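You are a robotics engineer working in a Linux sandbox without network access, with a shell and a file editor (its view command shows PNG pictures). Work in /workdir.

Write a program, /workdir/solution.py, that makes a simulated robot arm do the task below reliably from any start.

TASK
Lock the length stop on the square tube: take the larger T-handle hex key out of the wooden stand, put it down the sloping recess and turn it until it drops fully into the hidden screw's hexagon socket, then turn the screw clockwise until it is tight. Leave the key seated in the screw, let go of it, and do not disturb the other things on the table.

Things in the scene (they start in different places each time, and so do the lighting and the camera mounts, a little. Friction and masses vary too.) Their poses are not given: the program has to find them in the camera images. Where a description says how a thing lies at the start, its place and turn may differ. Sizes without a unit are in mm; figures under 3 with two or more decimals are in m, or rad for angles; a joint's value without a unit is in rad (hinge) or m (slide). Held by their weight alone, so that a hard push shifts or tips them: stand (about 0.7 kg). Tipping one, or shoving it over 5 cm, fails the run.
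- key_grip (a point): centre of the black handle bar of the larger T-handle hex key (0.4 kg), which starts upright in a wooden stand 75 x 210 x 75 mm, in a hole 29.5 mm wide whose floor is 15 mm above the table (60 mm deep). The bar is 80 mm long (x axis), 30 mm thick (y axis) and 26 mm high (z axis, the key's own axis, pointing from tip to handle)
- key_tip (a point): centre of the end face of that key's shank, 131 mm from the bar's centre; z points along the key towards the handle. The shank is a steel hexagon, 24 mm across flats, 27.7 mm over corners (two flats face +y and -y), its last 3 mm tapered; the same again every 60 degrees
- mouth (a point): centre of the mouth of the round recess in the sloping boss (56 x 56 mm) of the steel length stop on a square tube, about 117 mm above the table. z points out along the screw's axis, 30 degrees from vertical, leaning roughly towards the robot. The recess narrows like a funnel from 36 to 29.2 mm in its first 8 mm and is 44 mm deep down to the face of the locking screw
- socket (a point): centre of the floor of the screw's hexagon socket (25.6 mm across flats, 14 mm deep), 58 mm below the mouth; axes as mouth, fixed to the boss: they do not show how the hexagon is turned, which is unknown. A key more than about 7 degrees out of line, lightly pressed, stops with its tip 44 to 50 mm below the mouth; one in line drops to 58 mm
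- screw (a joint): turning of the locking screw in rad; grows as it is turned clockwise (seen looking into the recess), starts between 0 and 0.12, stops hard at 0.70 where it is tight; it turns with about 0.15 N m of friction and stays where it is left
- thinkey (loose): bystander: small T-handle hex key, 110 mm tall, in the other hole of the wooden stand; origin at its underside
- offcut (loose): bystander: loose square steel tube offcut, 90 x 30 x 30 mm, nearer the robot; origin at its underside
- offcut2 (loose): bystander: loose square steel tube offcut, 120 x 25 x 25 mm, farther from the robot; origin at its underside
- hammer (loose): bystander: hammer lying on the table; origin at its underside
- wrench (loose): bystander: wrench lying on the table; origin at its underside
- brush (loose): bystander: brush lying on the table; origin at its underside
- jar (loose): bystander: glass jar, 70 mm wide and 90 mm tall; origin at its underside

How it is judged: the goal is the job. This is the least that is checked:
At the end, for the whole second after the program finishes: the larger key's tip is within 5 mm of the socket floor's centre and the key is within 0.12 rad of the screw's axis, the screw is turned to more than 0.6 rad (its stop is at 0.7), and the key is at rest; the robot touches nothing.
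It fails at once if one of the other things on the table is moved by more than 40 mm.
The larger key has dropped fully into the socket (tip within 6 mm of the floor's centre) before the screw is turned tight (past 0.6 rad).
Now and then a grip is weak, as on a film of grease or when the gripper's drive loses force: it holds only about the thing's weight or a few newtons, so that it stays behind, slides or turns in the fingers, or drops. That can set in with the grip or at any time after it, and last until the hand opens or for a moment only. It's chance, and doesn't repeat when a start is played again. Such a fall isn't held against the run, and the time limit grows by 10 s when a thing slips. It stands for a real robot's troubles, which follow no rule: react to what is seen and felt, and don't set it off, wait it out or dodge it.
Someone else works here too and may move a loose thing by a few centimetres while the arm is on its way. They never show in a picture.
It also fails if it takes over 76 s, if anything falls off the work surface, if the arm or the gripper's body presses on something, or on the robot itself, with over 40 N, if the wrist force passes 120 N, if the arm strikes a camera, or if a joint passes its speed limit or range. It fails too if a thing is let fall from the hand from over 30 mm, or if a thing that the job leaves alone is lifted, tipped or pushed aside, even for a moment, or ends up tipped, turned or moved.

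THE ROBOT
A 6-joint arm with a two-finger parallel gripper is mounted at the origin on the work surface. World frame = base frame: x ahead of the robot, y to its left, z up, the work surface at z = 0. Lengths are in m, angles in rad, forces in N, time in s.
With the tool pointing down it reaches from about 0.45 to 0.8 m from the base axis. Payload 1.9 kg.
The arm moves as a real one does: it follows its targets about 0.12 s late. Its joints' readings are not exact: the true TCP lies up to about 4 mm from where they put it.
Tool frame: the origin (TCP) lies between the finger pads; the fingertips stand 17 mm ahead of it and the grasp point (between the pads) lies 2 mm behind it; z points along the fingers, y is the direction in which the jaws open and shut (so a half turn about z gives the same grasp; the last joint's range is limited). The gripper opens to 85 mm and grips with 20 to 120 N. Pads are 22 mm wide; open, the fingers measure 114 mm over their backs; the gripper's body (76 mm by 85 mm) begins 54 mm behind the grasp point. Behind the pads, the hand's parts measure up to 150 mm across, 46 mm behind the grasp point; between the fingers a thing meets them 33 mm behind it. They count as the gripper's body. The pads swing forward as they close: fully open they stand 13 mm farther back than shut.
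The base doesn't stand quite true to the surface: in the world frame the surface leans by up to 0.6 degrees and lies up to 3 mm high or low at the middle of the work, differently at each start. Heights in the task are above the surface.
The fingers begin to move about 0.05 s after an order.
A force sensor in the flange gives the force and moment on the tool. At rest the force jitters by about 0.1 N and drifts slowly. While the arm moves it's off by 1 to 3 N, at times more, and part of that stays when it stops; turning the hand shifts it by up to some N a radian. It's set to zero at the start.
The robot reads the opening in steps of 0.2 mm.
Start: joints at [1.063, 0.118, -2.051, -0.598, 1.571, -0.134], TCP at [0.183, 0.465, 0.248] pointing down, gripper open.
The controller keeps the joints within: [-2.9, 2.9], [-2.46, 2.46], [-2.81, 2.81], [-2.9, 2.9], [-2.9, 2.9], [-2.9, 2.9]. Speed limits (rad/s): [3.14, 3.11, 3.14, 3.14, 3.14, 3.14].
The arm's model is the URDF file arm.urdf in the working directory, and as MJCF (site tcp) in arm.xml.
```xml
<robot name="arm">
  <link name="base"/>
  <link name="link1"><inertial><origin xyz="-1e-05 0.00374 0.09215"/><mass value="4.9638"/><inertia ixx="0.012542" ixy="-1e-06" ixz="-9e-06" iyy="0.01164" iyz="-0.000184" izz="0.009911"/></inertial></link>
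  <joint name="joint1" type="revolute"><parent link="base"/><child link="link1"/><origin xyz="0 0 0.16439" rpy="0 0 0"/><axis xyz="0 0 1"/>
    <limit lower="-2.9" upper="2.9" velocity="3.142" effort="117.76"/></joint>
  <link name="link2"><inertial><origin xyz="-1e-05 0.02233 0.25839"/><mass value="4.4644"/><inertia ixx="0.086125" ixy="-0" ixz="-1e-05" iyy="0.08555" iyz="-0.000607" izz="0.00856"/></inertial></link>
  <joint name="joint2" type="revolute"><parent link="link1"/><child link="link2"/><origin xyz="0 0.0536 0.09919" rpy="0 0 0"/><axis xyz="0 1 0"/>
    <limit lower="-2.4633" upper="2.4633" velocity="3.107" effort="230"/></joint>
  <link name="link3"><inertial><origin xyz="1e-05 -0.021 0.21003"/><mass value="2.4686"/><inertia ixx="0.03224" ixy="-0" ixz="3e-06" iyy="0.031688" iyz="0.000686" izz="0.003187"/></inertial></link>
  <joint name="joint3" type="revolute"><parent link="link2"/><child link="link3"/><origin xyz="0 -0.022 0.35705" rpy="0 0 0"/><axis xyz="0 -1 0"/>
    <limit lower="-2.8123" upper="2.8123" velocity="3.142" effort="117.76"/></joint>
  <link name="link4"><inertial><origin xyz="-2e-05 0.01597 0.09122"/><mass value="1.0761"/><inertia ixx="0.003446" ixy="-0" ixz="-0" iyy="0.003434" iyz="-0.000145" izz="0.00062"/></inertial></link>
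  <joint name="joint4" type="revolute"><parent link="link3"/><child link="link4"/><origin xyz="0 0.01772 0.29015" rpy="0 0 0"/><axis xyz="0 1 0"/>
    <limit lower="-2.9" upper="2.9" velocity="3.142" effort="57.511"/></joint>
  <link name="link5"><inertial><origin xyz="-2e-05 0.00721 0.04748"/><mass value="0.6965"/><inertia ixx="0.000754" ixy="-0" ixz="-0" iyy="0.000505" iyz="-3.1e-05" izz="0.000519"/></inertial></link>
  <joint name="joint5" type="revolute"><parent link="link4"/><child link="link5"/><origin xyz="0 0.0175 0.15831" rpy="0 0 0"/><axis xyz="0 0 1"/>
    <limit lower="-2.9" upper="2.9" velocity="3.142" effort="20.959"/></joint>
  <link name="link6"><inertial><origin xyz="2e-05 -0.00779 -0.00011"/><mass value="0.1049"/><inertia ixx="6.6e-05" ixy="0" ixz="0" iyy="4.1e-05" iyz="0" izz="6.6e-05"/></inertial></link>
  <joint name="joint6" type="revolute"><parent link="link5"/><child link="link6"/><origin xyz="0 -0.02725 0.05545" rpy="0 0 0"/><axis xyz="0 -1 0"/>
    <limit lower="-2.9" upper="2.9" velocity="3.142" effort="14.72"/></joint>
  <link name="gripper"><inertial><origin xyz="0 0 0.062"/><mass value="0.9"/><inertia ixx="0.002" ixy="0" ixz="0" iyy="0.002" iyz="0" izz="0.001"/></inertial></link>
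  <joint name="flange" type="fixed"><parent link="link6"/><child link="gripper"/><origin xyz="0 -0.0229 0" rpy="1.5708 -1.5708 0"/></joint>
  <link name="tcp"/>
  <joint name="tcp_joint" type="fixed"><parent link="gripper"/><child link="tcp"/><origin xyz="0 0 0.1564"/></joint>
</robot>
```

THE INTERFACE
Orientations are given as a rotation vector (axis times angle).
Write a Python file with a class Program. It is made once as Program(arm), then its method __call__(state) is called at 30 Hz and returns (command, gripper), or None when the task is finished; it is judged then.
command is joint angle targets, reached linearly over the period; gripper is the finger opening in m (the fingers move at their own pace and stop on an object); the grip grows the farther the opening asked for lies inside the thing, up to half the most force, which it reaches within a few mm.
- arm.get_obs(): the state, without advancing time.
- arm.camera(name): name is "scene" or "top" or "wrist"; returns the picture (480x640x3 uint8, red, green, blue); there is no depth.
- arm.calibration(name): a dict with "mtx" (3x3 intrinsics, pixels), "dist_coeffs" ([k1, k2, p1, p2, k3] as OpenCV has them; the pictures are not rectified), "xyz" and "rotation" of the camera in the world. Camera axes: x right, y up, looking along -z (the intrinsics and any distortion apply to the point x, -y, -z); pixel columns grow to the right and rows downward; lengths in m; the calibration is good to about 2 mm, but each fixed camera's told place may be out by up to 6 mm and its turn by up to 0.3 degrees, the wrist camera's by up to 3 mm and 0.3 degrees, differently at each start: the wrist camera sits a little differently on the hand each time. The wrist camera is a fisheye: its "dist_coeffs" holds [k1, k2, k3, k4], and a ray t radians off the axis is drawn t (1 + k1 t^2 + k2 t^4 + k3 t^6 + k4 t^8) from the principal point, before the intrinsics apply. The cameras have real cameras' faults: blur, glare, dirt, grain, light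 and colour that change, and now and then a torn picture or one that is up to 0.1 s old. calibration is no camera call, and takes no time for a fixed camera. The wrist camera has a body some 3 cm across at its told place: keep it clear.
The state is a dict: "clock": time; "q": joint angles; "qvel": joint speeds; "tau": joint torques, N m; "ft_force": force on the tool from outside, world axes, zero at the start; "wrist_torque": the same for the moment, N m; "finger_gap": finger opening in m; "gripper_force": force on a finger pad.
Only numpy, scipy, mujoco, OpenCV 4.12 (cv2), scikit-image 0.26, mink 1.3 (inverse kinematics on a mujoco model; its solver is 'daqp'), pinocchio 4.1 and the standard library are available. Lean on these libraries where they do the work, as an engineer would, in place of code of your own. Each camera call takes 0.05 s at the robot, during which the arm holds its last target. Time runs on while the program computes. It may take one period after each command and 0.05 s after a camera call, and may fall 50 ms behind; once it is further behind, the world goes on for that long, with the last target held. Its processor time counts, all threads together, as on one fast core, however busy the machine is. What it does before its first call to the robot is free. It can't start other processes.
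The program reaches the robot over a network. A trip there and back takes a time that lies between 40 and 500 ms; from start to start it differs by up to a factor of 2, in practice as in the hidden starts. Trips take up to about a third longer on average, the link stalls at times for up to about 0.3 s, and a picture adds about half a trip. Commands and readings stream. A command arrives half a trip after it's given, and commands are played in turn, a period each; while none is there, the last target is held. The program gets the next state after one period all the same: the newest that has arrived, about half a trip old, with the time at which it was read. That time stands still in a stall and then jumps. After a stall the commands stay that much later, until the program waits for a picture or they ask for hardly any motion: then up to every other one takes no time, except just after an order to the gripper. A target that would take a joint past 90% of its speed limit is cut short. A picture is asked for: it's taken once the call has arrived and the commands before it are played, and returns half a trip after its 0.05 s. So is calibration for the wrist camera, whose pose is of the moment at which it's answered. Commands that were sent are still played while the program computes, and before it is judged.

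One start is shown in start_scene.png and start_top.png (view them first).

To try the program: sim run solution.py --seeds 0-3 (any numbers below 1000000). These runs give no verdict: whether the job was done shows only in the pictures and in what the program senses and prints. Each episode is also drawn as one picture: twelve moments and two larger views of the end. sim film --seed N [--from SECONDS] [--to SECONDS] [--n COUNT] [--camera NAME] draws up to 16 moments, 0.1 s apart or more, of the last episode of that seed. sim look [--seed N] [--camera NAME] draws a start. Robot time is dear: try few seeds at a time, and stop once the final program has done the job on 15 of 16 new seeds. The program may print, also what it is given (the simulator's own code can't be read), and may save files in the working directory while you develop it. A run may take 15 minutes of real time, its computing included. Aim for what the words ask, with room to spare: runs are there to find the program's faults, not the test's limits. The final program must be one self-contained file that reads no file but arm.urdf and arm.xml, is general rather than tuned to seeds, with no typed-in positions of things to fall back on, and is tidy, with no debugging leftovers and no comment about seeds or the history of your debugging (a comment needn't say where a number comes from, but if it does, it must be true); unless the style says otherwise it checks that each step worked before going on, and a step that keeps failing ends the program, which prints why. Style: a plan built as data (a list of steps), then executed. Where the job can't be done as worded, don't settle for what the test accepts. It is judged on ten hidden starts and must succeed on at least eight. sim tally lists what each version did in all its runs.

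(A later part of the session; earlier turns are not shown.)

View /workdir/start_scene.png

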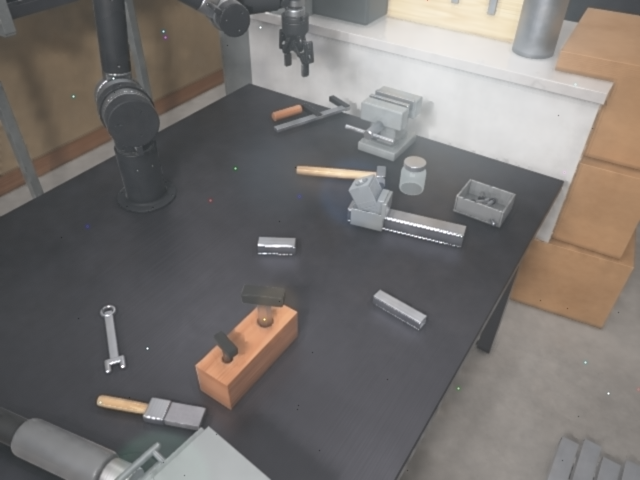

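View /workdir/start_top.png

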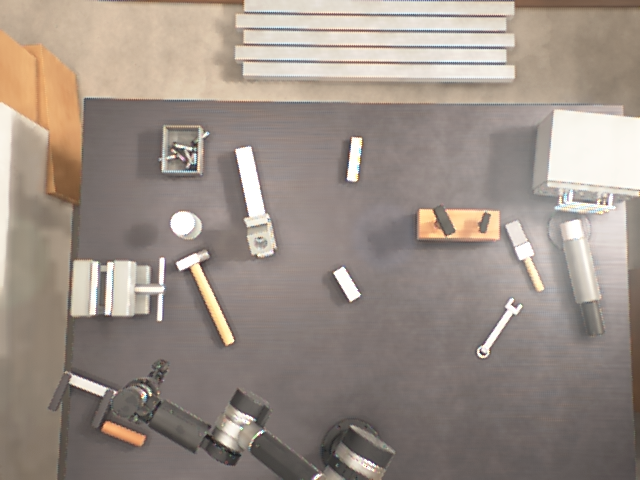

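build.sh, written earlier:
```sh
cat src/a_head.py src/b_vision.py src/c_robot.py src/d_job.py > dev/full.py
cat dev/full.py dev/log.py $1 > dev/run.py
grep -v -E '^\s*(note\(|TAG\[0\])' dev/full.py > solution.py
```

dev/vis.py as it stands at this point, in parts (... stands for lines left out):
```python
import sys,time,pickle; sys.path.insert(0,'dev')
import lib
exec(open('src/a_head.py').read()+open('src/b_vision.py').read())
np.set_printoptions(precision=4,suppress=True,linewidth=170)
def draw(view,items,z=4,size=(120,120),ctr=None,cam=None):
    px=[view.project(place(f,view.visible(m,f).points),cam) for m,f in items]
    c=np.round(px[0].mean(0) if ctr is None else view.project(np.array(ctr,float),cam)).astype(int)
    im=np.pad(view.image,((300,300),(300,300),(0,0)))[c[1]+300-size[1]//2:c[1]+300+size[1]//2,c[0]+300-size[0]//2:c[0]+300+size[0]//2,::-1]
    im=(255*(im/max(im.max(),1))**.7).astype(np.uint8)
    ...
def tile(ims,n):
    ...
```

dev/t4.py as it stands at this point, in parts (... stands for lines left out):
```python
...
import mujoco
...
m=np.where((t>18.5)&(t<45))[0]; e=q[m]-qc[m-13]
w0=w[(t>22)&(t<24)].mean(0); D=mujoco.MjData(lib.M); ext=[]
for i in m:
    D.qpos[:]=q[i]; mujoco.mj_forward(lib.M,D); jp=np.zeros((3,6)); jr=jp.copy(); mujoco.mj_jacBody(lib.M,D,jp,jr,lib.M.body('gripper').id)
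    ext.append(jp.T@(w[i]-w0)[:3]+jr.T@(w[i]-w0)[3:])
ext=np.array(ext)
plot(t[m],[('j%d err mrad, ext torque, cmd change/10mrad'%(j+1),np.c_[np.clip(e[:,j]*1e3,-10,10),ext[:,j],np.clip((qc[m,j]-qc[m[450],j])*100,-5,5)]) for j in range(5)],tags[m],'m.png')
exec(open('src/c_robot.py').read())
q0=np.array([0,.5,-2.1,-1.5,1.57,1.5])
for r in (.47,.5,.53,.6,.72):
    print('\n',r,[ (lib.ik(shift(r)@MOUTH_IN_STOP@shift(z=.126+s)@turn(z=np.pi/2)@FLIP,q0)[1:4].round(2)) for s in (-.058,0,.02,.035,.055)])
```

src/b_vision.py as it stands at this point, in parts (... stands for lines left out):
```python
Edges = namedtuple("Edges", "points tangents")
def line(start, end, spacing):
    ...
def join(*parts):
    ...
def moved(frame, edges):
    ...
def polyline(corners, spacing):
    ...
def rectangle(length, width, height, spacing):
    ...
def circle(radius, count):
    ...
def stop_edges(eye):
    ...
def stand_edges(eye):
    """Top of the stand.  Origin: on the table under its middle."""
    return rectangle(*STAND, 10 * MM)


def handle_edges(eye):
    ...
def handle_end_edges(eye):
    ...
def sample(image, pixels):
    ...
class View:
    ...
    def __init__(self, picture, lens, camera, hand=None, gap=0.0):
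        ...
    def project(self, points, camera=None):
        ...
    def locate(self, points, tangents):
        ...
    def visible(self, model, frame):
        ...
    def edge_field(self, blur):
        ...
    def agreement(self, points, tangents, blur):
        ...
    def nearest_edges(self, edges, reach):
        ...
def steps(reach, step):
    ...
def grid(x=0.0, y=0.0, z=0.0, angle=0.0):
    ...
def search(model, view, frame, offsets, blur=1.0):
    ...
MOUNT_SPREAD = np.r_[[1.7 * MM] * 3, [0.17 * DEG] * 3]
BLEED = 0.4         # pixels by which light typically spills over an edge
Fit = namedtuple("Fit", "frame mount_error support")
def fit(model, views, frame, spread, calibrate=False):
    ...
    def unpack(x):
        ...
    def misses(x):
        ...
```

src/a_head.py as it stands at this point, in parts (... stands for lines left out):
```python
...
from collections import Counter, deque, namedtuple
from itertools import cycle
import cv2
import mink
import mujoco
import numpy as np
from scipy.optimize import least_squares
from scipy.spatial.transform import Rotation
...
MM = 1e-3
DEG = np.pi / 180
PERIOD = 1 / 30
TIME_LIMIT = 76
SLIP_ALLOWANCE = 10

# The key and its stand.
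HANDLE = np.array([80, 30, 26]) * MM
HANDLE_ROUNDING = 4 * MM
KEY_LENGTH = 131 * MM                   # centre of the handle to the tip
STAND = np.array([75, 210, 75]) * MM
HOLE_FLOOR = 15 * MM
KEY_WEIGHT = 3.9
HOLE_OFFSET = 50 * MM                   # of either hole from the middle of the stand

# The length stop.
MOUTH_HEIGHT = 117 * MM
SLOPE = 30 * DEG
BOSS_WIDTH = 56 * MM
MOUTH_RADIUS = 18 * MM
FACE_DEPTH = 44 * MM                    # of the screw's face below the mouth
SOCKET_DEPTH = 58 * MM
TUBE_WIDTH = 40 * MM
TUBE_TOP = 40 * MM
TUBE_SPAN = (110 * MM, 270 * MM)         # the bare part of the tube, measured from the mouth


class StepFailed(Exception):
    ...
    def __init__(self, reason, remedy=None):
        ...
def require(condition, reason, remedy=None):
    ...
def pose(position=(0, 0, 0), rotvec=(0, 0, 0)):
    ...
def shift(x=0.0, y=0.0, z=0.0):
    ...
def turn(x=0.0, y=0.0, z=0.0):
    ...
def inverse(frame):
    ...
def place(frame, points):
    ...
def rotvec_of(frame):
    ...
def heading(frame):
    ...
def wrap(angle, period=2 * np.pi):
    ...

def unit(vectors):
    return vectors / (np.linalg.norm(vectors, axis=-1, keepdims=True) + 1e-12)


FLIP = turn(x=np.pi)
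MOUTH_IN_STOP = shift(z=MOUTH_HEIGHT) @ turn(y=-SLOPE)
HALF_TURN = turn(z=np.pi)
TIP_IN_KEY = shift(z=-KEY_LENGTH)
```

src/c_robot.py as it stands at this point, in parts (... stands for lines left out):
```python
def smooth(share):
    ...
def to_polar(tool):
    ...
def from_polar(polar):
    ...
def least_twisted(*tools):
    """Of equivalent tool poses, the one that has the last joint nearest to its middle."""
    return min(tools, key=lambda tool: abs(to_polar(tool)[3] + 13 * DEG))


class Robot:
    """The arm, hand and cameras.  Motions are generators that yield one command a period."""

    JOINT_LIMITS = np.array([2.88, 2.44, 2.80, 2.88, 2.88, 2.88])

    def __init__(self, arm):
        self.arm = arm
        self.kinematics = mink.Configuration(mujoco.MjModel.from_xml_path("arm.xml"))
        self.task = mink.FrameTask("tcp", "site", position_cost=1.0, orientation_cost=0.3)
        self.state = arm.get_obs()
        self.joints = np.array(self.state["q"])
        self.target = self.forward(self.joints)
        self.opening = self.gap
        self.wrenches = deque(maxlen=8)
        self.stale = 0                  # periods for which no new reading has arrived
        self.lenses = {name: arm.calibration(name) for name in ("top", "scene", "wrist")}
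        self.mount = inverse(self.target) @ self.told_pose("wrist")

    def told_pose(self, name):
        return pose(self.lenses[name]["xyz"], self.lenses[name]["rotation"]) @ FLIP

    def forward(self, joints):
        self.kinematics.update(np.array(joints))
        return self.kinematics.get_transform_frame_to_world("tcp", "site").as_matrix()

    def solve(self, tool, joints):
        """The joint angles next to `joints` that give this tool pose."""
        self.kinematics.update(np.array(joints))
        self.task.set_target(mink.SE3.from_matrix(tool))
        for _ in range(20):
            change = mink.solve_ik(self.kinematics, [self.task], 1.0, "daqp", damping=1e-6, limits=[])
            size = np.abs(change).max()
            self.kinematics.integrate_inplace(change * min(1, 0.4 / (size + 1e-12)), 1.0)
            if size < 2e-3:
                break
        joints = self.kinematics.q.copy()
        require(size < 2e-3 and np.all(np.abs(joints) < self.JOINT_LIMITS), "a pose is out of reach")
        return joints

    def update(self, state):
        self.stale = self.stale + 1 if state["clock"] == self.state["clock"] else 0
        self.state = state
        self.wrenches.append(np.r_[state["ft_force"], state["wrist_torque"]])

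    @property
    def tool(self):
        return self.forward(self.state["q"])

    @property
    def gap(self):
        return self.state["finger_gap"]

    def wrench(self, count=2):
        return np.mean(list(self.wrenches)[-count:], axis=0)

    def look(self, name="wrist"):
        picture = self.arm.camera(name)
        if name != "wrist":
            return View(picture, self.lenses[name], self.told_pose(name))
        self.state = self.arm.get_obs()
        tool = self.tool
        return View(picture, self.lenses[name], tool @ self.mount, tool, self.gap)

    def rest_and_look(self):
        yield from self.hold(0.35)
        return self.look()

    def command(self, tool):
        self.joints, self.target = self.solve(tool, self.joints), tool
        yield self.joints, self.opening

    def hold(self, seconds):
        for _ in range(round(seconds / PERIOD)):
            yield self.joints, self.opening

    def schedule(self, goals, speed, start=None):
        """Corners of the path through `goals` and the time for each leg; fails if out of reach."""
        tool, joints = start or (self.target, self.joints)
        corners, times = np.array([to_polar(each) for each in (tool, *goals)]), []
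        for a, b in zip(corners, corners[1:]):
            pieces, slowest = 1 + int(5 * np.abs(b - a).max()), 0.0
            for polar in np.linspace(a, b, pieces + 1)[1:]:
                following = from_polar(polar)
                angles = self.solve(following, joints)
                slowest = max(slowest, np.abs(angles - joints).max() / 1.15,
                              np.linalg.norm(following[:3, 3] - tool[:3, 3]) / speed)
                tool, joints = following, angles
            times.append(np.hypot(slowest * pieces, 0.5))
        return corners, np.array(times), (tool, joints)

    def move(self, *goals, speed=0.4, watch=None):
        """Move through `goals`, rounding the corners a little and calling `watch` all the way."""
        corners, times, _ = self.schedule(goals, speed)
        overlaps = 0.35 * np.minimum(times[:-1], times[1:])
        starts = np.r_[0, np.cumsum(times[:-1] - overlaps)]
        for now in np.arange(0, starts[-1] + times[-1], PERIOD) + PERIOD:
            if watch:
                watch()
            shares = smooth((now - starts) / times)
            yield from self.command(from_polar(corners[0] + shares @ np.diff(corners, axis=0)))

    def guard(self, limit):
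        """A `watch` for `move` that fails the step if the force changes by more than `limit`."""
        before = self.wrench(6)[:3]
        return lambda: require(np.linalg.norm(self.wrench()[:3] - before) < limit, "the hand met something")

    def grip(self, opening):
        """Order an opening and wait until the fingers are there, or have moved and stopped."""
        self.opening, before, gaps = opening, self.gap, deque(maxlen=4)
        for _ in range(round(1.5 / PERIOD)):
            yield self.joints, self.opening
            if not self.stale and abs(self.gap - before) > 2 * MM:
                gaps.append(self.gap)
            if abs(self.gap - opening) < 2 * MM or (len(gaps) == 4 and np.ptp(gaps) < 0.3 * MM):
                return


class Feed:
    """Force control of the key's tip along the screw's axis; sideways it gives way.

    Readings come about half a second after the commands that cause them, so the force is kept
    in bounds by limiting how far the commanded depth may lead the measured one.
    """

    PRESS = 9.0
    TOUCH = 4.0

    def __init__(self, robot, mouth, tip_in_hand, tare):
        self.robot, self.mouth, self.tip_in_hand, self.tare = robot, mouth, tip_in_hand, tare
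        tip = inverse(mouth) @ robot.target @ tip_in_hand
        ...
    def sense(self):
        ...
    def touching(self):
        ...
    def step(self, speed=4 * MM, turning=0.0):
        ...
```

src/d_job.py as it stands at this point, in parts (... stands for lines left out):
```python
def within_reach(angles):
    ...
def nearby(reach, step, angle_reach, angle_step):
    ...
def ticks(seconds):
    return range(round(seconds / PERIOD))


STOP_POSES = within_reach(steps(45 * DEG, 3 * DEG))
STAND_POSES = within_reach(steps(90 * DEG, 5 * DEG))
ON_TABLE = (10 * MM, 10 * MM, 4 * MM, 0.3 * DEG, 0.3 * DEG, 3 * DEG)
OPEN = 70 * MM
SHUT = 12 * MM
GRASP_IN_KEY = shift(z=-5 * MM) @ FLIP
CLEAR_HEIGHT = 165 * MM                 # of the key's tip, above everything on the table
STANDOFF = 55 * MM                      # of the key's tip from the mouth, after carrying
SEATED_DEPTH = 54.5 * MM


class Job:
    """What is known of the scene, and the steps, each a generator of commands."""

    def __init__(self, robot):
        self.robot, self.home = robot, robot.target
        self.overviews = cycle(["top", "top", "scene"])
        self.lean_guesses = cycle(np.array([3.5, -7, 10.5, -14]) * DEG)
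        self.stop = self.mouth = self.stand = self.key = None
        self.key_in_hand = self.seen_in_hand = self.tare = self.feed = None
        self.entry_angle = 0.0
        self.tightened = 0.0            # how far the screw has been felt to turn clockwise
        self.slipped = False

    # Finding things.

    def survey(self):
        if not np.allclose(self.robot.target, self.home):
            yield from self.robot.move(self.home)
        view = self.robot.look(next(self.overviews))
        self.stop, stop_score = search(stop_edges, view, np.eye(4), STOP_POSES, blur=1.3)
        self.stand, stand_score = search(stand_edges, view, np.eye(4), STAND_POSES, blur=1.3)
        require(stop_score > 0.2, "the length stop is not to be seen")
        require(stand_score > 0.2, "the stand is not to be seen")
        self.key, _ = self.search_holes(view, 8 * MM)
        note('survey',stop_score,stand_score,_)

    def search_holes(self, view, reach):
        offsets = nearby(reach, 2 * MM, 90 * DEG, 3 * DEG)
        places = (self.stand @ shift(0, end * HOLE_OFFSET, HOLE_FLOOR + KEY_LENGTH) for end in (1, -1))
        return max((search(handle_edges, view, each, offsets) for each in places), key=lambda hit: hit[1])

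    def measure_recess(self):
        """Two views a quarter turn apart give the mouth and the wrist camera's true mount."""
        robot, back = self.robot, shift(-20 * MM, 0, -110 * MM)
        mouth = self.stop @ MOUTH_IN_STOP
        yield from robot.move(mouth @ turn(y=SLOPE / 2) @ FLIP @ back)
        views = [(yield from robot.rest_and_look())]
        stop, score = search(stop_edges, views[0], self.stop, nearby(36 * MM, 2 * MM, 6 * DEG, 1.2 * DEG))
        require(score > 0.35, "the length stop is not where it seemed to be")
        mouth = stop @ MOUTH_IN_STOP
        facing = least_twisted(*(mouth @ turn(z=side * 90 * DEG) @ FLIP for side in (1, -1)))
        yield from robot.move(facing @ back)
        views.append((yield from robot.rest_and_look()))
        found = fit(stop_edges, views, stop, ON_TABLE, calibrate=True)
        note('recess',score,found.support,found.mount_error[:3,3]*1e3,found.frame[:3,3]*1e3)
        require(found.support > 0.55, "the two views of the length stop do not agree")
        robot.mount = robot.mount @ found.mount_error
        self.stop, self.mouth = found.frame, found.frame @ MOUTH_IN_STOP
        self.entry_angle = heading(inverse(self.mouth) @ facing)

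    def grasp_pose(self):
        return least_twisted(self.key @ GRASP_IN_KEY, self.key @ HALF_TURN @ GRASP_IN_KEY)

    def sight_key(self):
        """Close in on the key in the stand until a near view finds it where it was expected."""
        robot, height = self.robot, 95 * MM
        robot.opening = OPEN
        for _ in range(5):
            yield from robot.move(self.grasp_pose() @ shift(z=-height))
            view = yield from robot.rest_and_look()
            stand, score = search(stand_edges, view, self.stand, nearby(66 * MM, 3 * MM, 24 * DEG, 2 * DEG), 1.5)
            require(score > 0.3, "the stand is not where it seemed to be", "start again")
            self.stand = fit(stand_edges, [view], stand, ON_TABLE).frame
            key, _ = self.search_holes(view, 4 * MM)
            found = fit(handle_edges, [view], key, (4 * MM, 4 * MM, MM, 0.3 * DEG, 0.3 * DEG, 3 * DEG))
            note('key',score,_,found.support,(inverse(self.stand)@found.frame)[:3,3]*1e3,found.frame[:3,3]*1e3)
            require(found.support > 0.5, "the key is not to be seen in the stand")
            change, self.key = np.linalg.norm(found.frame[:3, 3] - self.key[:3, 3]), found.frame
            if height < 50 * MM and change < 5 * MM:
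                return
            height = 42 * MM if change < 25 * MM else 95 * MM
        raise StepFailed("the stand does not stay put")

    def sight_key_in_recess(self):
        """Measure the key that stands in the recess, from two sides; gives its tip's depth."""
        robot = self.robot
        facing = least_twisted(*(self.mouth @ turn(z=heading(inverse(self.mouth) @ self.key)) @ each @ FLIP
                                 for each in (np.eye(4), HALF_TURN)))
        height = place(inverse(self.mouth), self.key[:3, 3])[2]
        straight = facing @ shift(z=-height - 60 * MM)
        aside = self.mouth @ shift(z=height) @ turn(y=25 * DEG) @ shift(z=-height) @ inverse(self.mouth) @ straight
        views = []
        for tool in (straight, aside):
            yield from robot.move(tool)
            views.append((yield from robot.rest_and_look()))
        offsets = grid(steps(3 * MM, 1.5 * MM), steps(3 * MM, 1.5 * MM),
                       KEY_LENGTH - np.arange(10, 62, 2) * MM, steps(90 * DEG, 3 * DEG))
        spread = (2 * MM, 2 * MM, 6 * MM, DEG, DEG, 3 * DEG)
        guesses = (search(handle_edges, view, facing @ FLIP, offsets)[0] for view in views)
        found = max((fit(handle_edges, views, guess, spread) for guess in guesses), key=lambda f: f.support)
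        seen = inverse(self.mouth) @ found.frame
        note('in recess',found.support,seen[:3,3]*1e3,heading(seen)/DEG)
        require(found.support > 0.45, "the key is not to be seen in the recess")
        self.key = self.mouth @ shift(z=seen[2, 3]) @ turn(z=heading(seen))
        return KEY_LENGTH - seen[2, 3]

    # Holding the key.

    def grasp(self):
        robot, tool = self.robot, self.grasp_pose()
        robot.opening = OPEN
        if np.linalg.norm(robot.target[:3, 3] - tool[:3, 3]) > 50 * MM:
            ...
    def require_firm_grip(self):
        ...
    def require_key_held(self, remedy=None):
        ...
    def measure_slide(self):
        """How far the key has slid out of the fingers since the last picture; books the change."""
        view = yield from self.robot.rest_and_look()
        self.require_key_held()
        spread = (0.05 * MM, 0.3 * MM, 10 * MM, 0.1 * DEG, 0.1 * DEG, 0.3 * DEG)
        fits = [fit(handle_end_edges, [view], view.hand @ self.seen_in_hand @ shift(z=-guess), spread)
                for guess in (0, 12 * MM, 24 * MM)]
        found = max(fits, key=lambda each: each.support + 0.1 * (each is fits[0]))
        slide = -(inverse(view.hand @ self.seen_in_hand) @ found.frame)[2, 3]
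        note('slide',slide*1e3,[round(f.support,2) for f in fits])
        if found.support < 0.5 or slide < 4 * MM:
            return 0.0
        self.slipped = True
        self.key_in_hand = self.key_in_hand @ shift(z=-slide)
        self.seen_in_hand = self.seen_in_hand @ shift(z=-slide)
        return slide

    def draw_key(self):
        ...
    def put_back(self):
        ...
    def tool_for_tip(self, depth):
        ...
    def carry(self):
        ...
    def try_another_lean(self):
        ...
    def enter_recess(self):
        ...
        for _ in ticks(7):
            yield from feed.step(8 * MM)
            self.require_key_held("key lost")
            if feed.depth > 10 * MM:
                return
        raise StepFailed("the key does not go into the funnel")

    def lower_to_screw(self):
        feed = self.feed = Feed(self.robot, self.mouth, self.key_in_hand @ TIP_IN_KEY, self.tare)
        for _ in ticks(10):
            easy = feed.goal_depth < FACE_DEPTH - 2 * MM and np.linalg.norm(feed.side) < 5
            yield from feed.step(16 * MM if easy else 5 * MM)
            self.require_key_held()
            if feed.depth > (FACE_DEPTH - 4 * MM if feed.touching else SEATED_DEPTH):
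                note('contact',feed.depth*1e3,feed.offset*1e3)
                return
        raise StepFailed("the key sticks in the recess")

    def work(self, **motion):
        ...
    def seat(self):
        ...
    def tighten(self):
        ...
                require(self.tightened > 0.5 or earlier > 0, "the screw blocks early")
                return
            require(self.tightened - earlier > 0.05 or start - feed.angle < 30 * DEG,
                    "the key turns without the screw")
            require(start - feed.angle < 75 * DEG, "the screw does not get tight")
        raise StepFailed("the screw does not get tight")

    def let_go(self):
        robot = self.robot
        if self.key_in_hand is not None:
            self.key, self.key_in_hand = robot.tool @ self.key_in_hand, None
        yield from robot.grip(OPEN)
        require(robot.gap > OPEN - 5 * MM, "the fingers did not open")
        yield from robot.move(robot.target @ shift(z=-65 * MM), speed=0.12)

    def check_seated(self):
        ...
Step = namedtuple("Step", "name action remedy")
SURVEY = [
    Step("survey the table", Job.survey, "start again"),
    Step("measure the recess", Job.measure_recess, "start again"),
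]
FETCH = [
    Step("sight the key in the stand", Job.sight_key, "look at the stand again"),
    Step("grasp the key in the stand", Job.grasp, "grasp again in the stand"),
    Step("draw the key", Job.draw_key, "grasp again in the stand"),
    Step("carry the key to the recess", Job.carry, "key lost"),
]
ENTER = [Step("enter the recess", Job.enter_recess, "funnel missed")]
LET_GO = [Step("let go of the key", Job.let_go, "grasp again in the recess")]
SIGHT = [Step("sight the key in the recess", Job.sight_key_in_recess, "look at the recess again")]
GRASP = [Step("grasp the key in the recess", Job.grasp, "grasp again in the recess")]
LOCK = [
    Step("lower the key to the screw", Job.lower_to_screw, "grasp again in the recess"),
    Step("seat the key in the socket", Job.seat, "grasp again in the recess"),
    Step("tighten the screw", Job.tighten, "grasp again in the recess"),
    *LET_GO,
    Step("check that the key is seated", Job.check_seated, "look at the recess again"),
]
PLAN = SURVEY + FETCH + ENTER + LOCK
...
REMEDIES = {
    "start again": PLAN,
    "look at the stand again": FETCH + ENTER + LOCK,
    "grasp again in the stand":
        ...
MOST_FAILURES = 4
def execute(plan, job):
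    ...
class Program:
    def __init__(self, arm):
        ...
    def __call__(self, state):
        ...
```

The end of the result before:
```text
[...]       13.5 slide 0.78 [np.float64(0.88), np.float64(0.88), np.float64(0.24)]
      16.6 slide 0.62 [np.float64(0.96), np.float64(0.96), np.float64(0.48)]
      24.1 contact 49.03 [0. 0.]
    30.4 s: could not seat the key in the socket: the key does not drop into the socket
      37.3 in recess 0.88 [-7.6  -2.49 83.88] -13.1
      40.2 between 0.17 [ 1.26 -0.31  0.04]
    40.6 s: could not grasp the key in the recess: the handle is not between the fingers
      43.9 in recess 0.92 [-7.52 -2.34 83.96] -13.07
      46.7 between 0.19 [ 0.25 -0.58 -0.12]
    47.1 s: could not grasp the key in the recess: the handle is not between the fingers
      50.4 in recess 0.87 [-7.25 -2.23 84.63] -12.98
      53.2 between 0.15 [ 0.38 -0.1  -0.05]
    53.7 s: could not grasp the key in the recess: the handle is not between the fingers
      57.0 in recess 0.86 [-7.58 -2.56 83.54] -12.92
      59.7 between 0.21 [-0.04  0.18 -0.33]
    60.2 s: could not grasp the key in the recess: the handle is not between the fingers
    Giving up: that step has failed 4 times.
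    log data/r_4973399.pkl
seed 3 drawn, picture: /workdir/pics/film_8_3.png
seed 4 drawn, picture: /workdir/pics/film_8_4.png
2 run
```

```bash
cd /workdir; python dev/plot.py data/r_4915380.pkl 18 41; cp m.png m3.png; python dev/plot.py data/r_4973399.pkl 16 42
```

View /workdir/m3.png

View /workdir/m.png

View /workdir/m2.png

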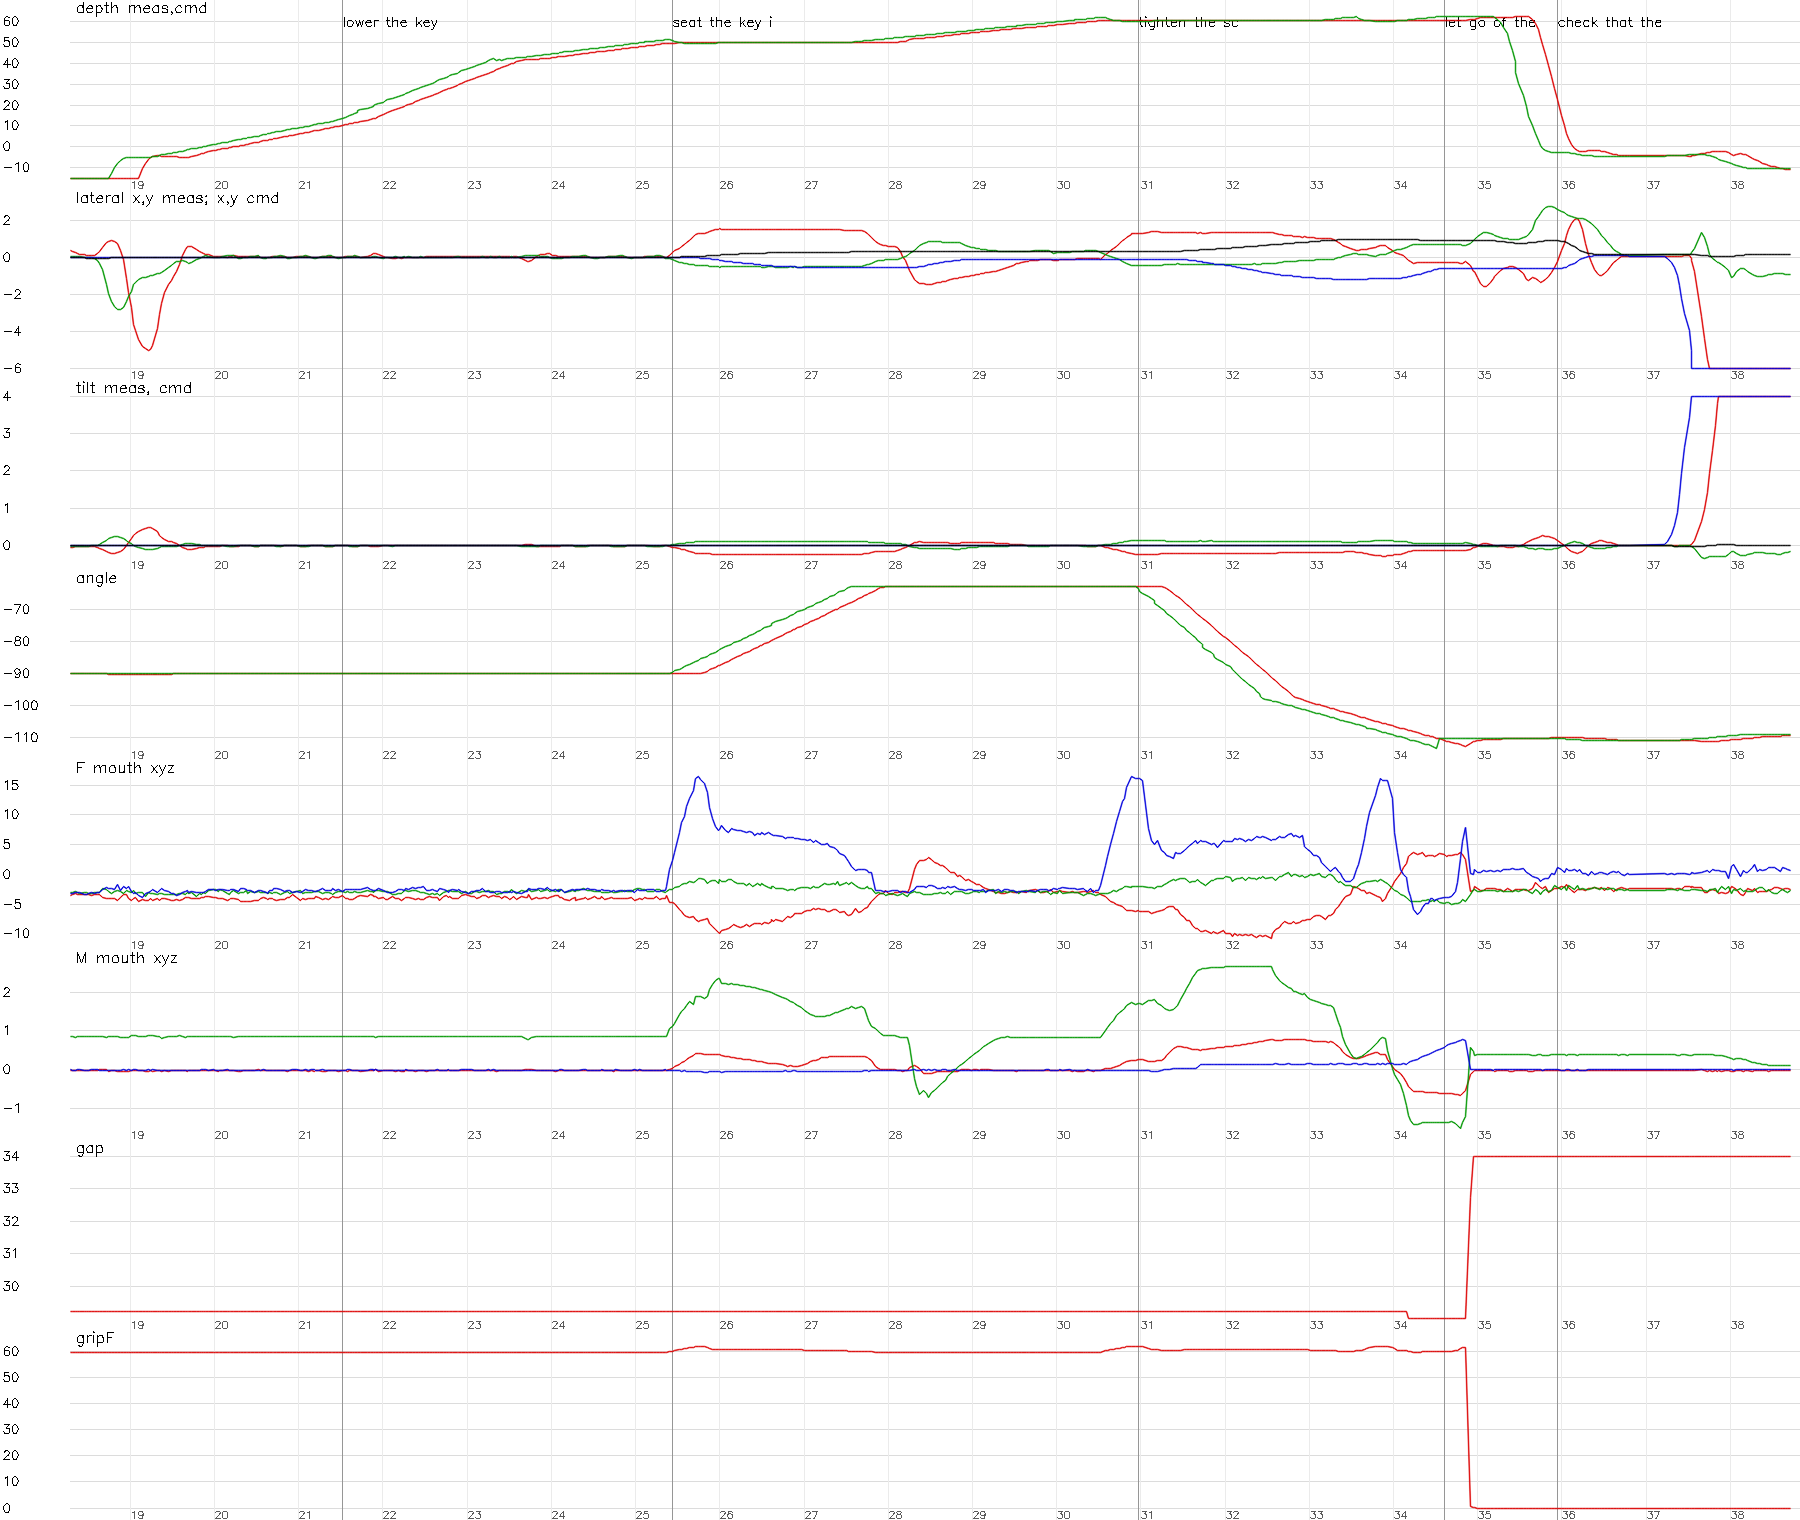

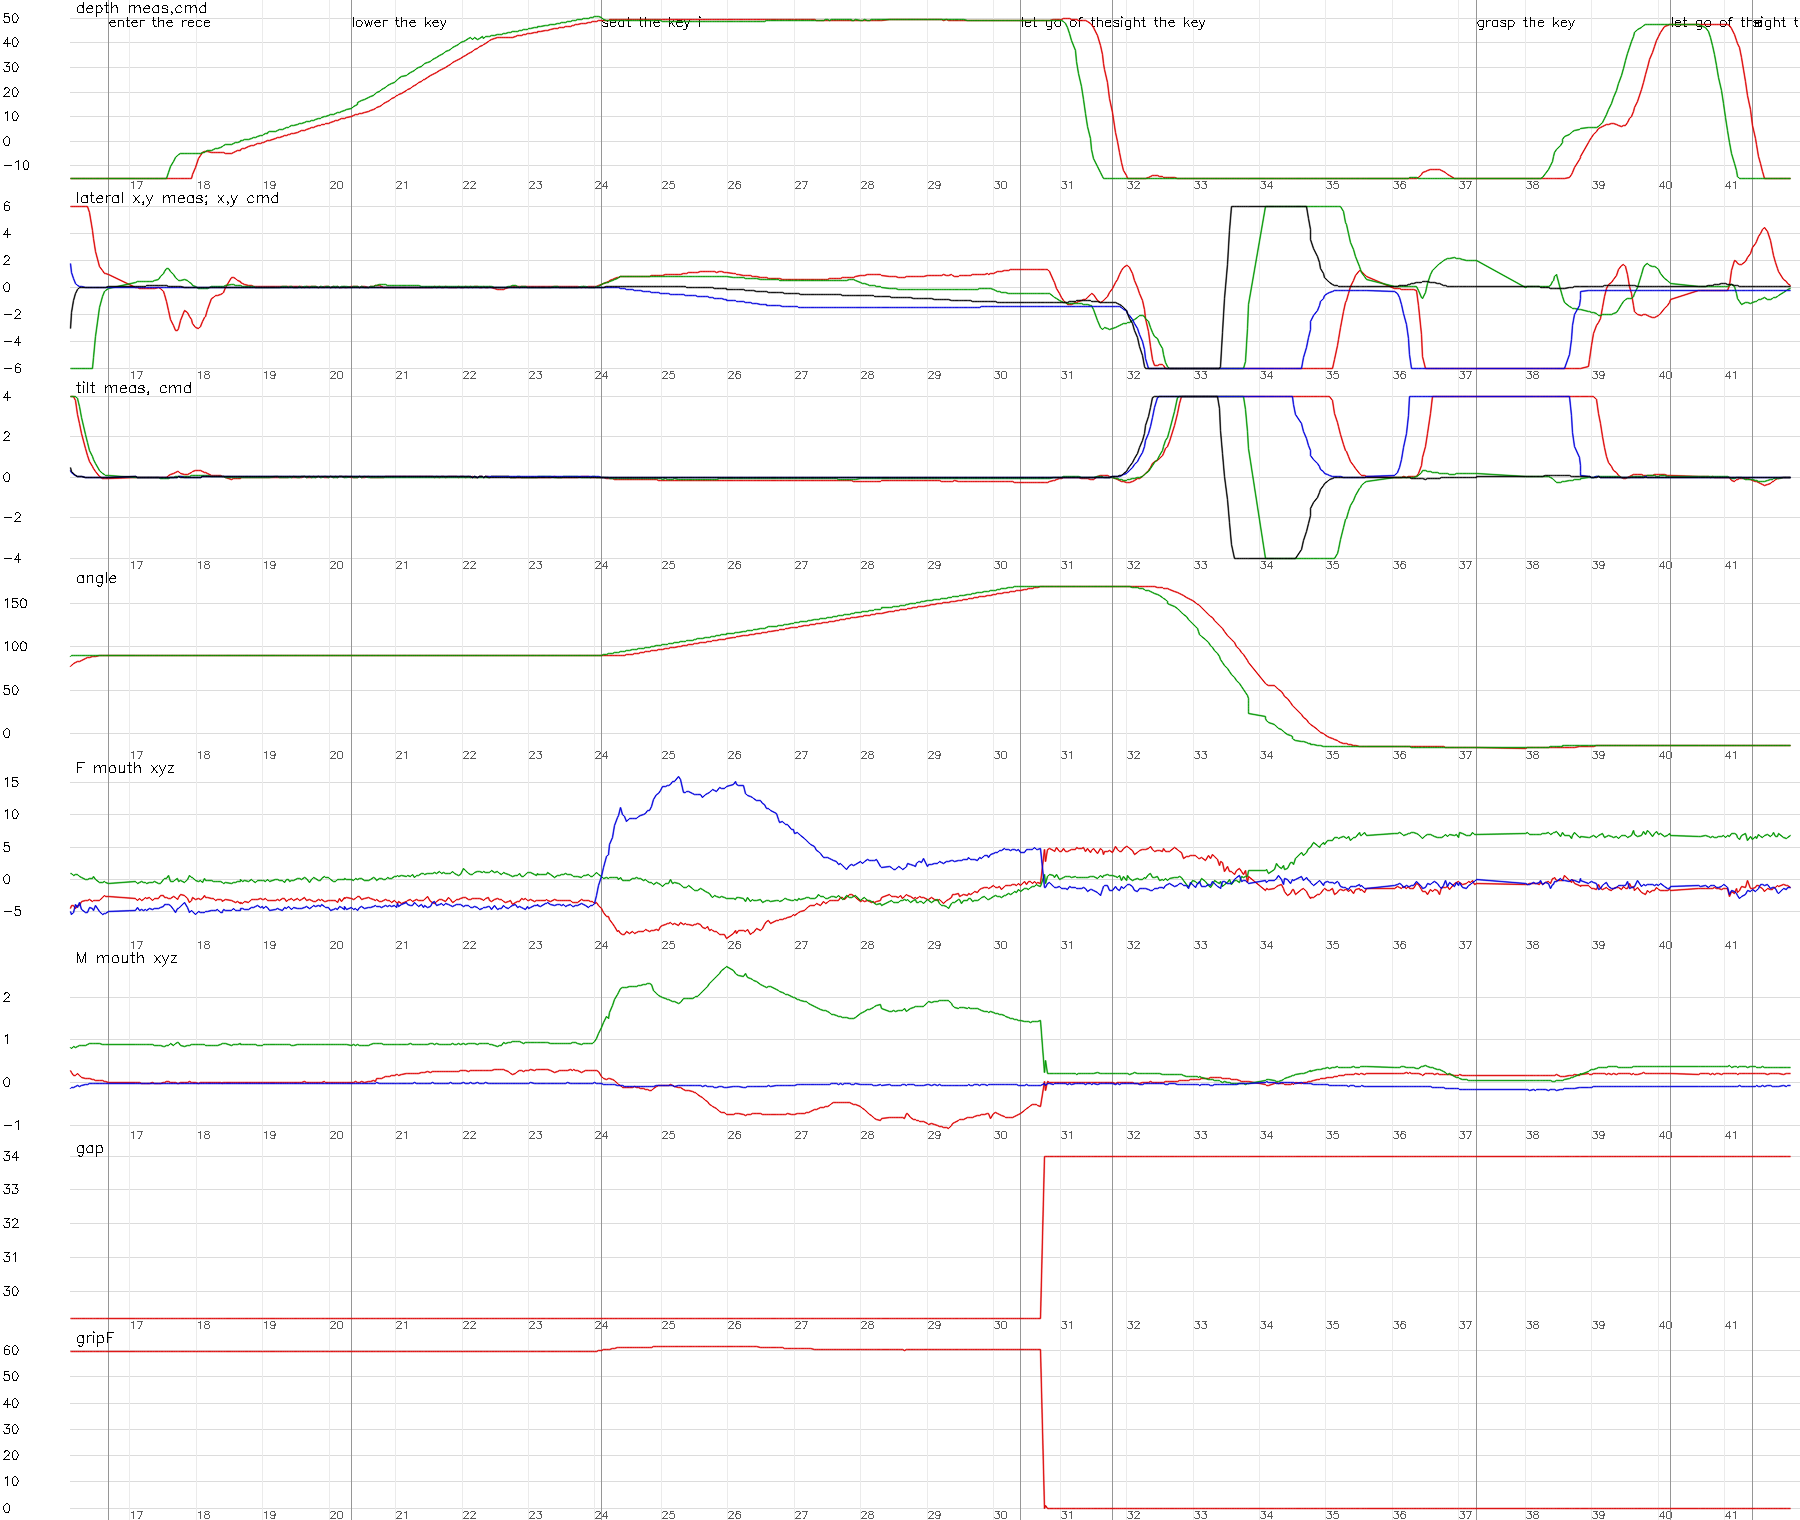

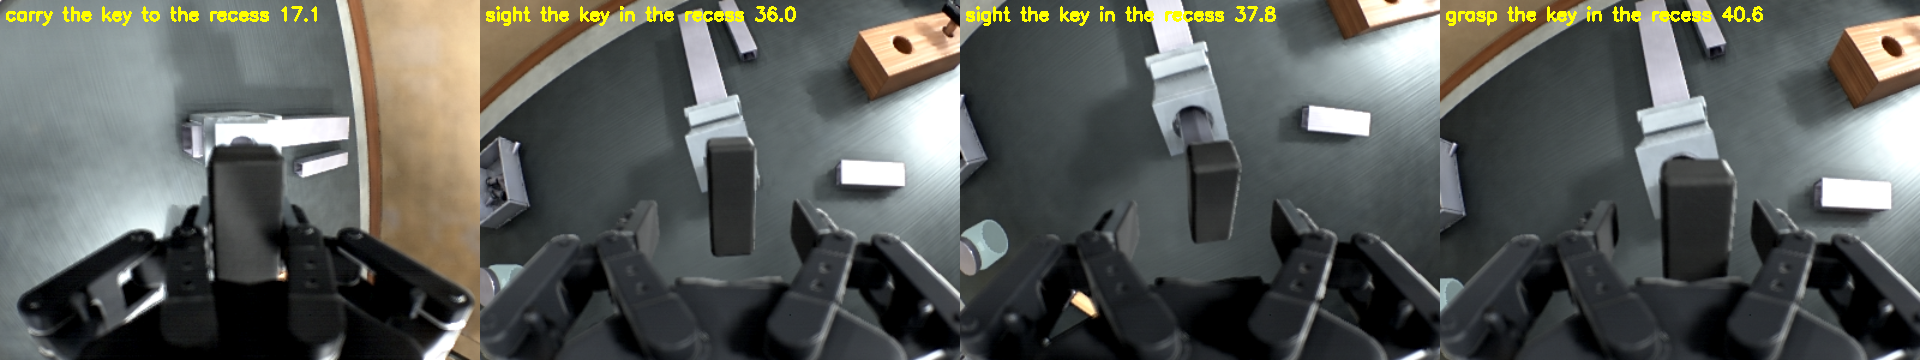

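```bash
cd /workdir; cat > dev/ed.py <<'E'
def sub(path,a,b):
    s=open(path).read(); assert s.count(a)==1,(s.count(a),a); open(path,'w').write(s.replace(a,b))
def between(path,a,b,new):
    s=open(path).read(); i=s.index(a); j=s.index(b,i) if b else len(s); open(path,'w').write(s[:i]+new+s[j:])
A,B,C,D=('src/a_head.py','src/b_vision.py','src/c_robot.py','src/d_job.py')
E
python - <<'E'
exec(open('dev/ed.py').read())
sub(B,"    return rectangle(*STAND, 10 * MM)","    return rectangle(*(STAND - STAND_BEVEL), 10 * MM)")
sub(A,"HOLE_FLOOR = 15","STAND_BEVEL = np.array([1, 1, 0]) * MM\nHOLE_FLOOR = 15")
sub(A,"FACE_DEPTH = 44 * MM                    # of the screw's face below the mouth","FACE_DEPTH = 44 * MM                    # of the screw's face below the mouth")
sub(A,"HALF_TURN =","FLANGE_IN_TOOL = np.array([0, 0, -156.4 * MM])\nHALF_TURN =")
between(C,"    PRESS = 9.0",None,'''    PRESS = 10.0
    TOUCH = 4.0
    MOMENT_WEIGHT = 30.0                # the moment's reading drifts far less than the force's

    def __init__(self, robot, mouth, tip_in_hand, tare):
        self.robot, self.mouth, self.tip_in_hand, self.tare = robot, mouth, tip_in_hand, tare
        tip = inverse(mouth) @ robot.target @ tip_in_hand
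        self.offset, self.goal_depth, self.goal_angle = tip[:2, 3].copy(), -tip[2, 3], heading(tip)
        self.sense()

    def sense(self):
        """Depth and turn of the tip, and the force on it and torque about the axis."""
        tool = inverse(self.mouth) @ self.robot.tool
        tip = tool @ self.tip_in_hand
        self.depth = -tip[2, 3]
        self.angle = self.goal_angle + wrap(heading(tip) - self.goal_angle)
        force, moment = (self.robot.wrench() - self.tare).reshape(2, 3) @ self.mouth[:3, :3]
        lever = np.cross(np.eye(3), tip[:3, 3] - place(tool, FLANGE_IN_TOOL))
        force = np.linalg.lstsq(np.vstack([np.eye(3), self.MOMENT_WEIGHT * lever]),
                                np.r_[force, self.MOMENT_WEIGHT * moment])[0]
        self.side, self.push, self.torque = force[:2], force[2], moment[2]

    @property
    def touching(self):
        return self.push > self.TOUCH

    def step(self, speed, turning=0.0):
        """One period: go in at `speed` while free, else press; turn anticlockwise at `turning`."""
        if self.robot.stale < 3:
            lead = (self.PRESS - self.push) * 0.08 * MM + (0 if self.touching else 0.4 * speed)
            self.goal_depth += np.clip(self.depth + lead - self.goal_depth, -20 * MM * PERIOD, speed * PERIOD)
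            excess = max(0.0, np.linalg.norm(self.side) - 0.5)
            self.offset += unit(self.side) * min(excess * 0.45 * MM, 3 * MM) * PERIOD
            self.goal_angle += turning * PERIOD
        tip = self.mouth @ pose((*self.offset, -self.goal_depth), (0, 0, self.goal_angle))
        yield from self.robot.command(tip @ inverse(self.tip_in_hand))
        self.sense()
        require(np.linalg.norm([*self.side, self.push]) < 60, "the force on the key is too high")
''')
sub(D,"SEATED_DEPTH = 54.5","SEATED_DEPTH = 54")
sub(D,"        self.tightened = 0.0            # how far the screw has been felt to turn clockwise","        self.tightened = 0.0            # how far the seated key has been turned clockwise")
between(D,"        offsets = grid(steps(3 * MM, 1.5","    # Holding the key.",'''        offsets = grid(steps(10 * MM, 2 * MM), steps(10 * MM, 2 * MM),
                       KEY_LENGTH - np.arange(13, 62, 3) * MM, steps(45 * DEG, 3 * DEG))
        spread = (3 * MM, 3 * MM, 6 * MM, 2 * DEG, 2 * DEG, 3 * DEG)
        guesses = (search(handle_edges, view, facing @ FLIP, offsets)[0] for view in views)
        found = max((fit(handle_edges, views, guess, spread) for guess in guesses), key=lambda f: f.support)
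        seen = inverse(self.mouth) @ found.frame
        note('in recess',found.support,seen[:3,3]*1e3,heading(seen)/DEG)
        require(found.support > 0.45, "the key is not to be seen in the recess")
        x, y, z = seen[:3, 3]
        self.key = self.mouth @ pose((x, y, z), (-y / KEY_LENGTH, x / KEY_LENGTH, 0)) @ turn(z=heading(seen))
        return KEY_LENGTH - z

''')
between(D,"    def lower_to_screw","    def let_go",'''    def straighten(self):
        """A key left in the recess leans; bring it into line about its tip."""
        tip_in_hand = self.key_in_hand @ TIP_IN_KEY
        tip = inverse(self.mouth) @ self.robot.target @ tip_in_hand
        in_line = self.mouth @ pose((0, 0, tip[2, 3] + MM), (0, 0, heading(tip)))
        yield from self.robot.move(in_line @ inverse(tip_in_hand), speed=0.015)
        yield from self.robot.hold(0.3)
        self.require_firm_grip()

    def lower_to_screw(self):
        feed = self.feed = Feed(self.robot, self.mouth, self.key_in_hand @ TIP_IN_KEY, self.tare)
        for _ in ticks(10):
            easy = feed.goal_depth < FACE_DEPTH - 2 * MM and np.linalg.norm(feed.side) < 5
            yield from feed.step(16 * MM if easy else 5 * MM)
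            self.require_key_held()
            if feed.depth > (FACE_DEPTH - 4 * MM if feed.touching else SEATED_DEPTH):
                note('contact',feed.depth*1e3,feed.offset*1e3)
                return
        raise StepFailed("the key sticks in the recess")

    def work(self, speed, turning):
        yield from self.feed.step(speed, turning)
        self.require_firm_grip()
        if self.feed.depth > SOCKET_DEPTH + 6 * MM:
            self.slipped = True
            raise StepFailed("the key has slid back in the fingers")

    def seat(self):
        """While the key stands on the screw, turn it anticlockwise, which cannot tighten the screw."""
        feed = self.feed
        start, seated = feed.angle, min(SEATED_DEPTH, max(feed.depth, FACE_DEPTH) + 8 * MM)
        resting = deque(maxlen=12)
        for _ in ticks(13):
            if feed.touching and feed.depth < seated - 2 * MM and feed.torque > -0.25:
                turning = 0.2
            else:
                turning = np.clip(feed.torque - np.clip(feed.torque, -0.1, 0.1), -0.2, 0.2)
            yield from self.work(5 * MM, turning)
            resting.append(feed.depth if feed.touching and abs(feed.torque) < 0.2 else 0.0)
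            if len(resting) == resting.maxlen and min(resting) > max(seated, feed.depth - 0.5 * MM):
                note('seated',feed.depth*1e3,(feed.angle-start)/DEG,feed.offset*1e3)
                return
            if feed.angle - start > 75 * DEG:
                break
        raise StepFailed("the key does not drop into the socket")

    def tighten(self):
        """Turn clockwise, slowly once the stop may be near, until the torque rises well above friction."""
        feed = self.feed
        start, earlier = feed.angle, self.tightened
        for _ in ticks(12):
            yield from self.work(1.5 * MM, -0.4 if self.tightened < 21 * DEG else -0.15)
            self.tightened = earlier + start - feed.angle
            far_enough = self.tightened > 31 * DEG
            if feed.torque > (0.5 if far_enough else 0.9):
                feed.goal_angle = feed.angle
                note('tight',self.tightened/DEG,feed.depth*1e3,feed.torque)
                yield from self.work(1.5 * MM, 0.0)
                require(far_enough, "the screw blocks early")
                return
            if start - feed.angle > 72 * DEG:
                break
        raise StepFailed("the screw does not get tight")

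''')
sub(D,'''GRASP = [Step("grasp the key in the recess", Job.grasp, "grasp again in the recess")]''','''GRASP = [
    Step("grasp the key in the recess", Job.grasp, "grasp again in the recess"),
    Step("straighten the key", Job.straighten, "grasp again in the recess"),
]''')
sub(D,"[round(f.support,2) for f in fits]","np.array([f.support for f in fits])")
E
sh build.sh; sim run dev/run.py --seeds 4-7
```

```text
seed 4: ran (40.48 s, 1.35 s of it while the program computed)
  peaks (forces smoothed over 0.04 s; joint_speed as a share of its limit): {'wrist_N': 20.25, 'joint_speed': 0.57}
  printed:
      0.0 survey 0.76 0.73 0.78
      5.5 recess 0.84 0.86 [ 0.56  0.26 -0.19] [607.99  98.36  -2.1 ]
      7.9 key 0.77 0.89 1.0 [  1.36  50.28 145.79] [ 646.84 -195.76  144.61]
      9.2 key 0.73 0.89 0.97 [  1.5   50.1  145.57] [ 646.96 -194.86  143.37]
      10.9 between 0.85 [ 0.11 -0.95 -0.25]
      12.0 held -0.23 -4.71 [-0.05 -0.36 -4.71] 0.03 58.94
      13.7 slide 0.95 [0.88 0.88 0.2 ]
      16.8 slide 0.84 [1.   0.92 0.48]
      24.2 contact 48.72 [0.01 0.21]
      30.8 seated 59.53 43.54 [-1.3  -0.81]
      34.3 tight 44.41 59.45 0.51
      38.4 in recess 0.97 [-2.77  1.12 74.5 ] 93.05
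    Done: the screw is tight and the key is seated.
    log data/r_5162858.pkl
seed 5: ran (43.53 s, 1.23 s of it while the program computed)
  peaks (forces smoothed over 0.04 s; joint_speed as a share of its limit): {'wrist_N': 23.72, 'joint_speed': 0.57}
  printed:
      0.0 survey 0.8 0.76 0.54
      6.1 recess 0.94 0.98 [-0.02  1.04 -0.59] [ 589.13 -173.69   -5.8 ]
      8.4 key 0.67 0.87 0.97 [  1.07  49.85 145.93] [596.39 200.37 143.9 ]
      9.7 key 0.63 0.91 0.89 [  2.45  49.   147.  ] [595.75 200.48 140.21]
      11.4 between 0.92 [0.41 0.28 0.74]
      12.7 held -0.08 -4.73 [ 0.53 -0.01 -4.73] 0.03 59.03
      14.2 slide -0.61 [0.96 0.96 0.28]
      17.5 slide 0.53 [0.72 0.68 0.36]
      25.3 contact 50.96 [-0.  0.]
      30.2 seated 62.01 21.79 [0.28 0.  ]
      34.6 tight 53.37 61.74 0.53
      41.5 in recess 0.89 [-3.11  1.66 72.46] 66.98
    Done: the screw is tight and the key is seated.
    log data/r_5162686.pkl
seed 6: ran (54.85 s, 1.8 s of it while the program computed)
  peaks (forces smoothed over 0.04 s; joint_speed as a share of its limit): {'wrist_N': 21.59, 'joint_speed': 0.57}
  printed:
      0.0 survey 0.62 0.68 0.54
      5.3 recess 0.8 0.92 [-0.07 -0.19  0.19] [569.99 249.97   1.58]
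      8.0 key 0.67 0.63 0.91 [ -0.38  50.27 146.42] [617.97 -13.49 148.16]
      9.4 key 0.65 0.61 0.85 [ -3.66  50.14 146.09] [617.74 -12.65 147.76]
      11.2 between 0.94 [ 1.35 -0.33 -0.04]
      12.5 held -0.05 -4.94 [ 1.41 -0.01 -4.94] 0.03 18.85
    13.0 s: could not draw the key: the grip is weak
      15.0 key 0.73 0.67 0.92 [ -1.88  51.82 146.07] [617.9  -12.21 146.65]
      16.4 key 0.68 0.61 0.78 [ -1.79  51.49 146.51] [618.1  -12.13 145.99]
      18.3 between 0.91 [0.82 0.28 0.02]
      19.7 held -0.1 -5.01 [ 0.85  0.08 -5.01] 0.03 17.53
    20.1 s: could not draw the key: the grip is weak
      22.2 key 0.7 0.69 0.85 [ -1.72  51.89 146.14] [617.92 -12.19 146.87]
      23.6 key 0.68 0.61 0.81 [ -2.71  51.4  146.55] [618.48 -12.37 146.4 ]
      25.5 between 0.92 [ 0.63  0.61 -0.09]
      26.7 held -0.09 -4.81 [ 0.7  -0.05 -4.81] 0.03 58.84
      28.5 slide 0.49 [0.88 0.88 0.28]
      31.7 slide 2.11 [0.96 0.96 0.48]
      39.6 contact 48.49 [-0. -0.]
      45.6 seated 59.4 26.74 [-1.73 -0.93]
      48.5 tight 39.82 59.34 0.52
      52.6 in recess 0.91 [-2.96 -0.08 70.84] 80.75
    Done: the screw is tight and the key is seated.
    log data/r_5178610.pkl
seed 7: ran (42.08 s, 1.33 s of it while the program computed)
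  peaks (forces smoothed over 0.04 s; joint_speed as a share of its limit): {'wrist_N': 31.55, 'joint_speed': 0.55}
  printed:
      0.0 survey 0.77 0.66 0.74
      6.3 recess 0.85 0.88 [ 1.43 -0.9  -0.99] [ 518.37 -190.76   -2.13]
      9.1 key 0.7 0.88 0.91 [  1.19  49.57 145.98] [599.28 129.98 147.07]
      10.5 key 0.69 0.87 0.91 [  0.96  49.56 146.06] [599.19 130.13 146.96]
      12.2 between 0.91 [ 0.21  0.21 -0.26]
      13.6 held -0.22 -4.81 [ 0.46 -0.25 -4.81] 0.03 58.96
      15.2 slide 0.7 [0.88 0.84 0.44]
      18.5 slide -0.53 [0.56 0.36 0.2 ]
      27.5 contact 54.15 [-0. -0.]
      28.7 seated 58.76 0.02 [-0.69  0.17]
      32.1 tight 44.79 58.56 0.51
      39.9 in recess 0.92 [-3.26  0.43 71.87] 50.0
    Done: the screw is tight and the key is seated.
    log data/r_5161234.pkl
seed 4 drawn, picture: /workdir/pics/film_12_4.png
seed 5 drawn, picture: /workdir/pics/film_12_5.png
seed 6 drawn, picture: /workdir/pics/film_12_6.png
seed 7 drawn, picture: /workdir/pics/film_12_7.png
4 run
```

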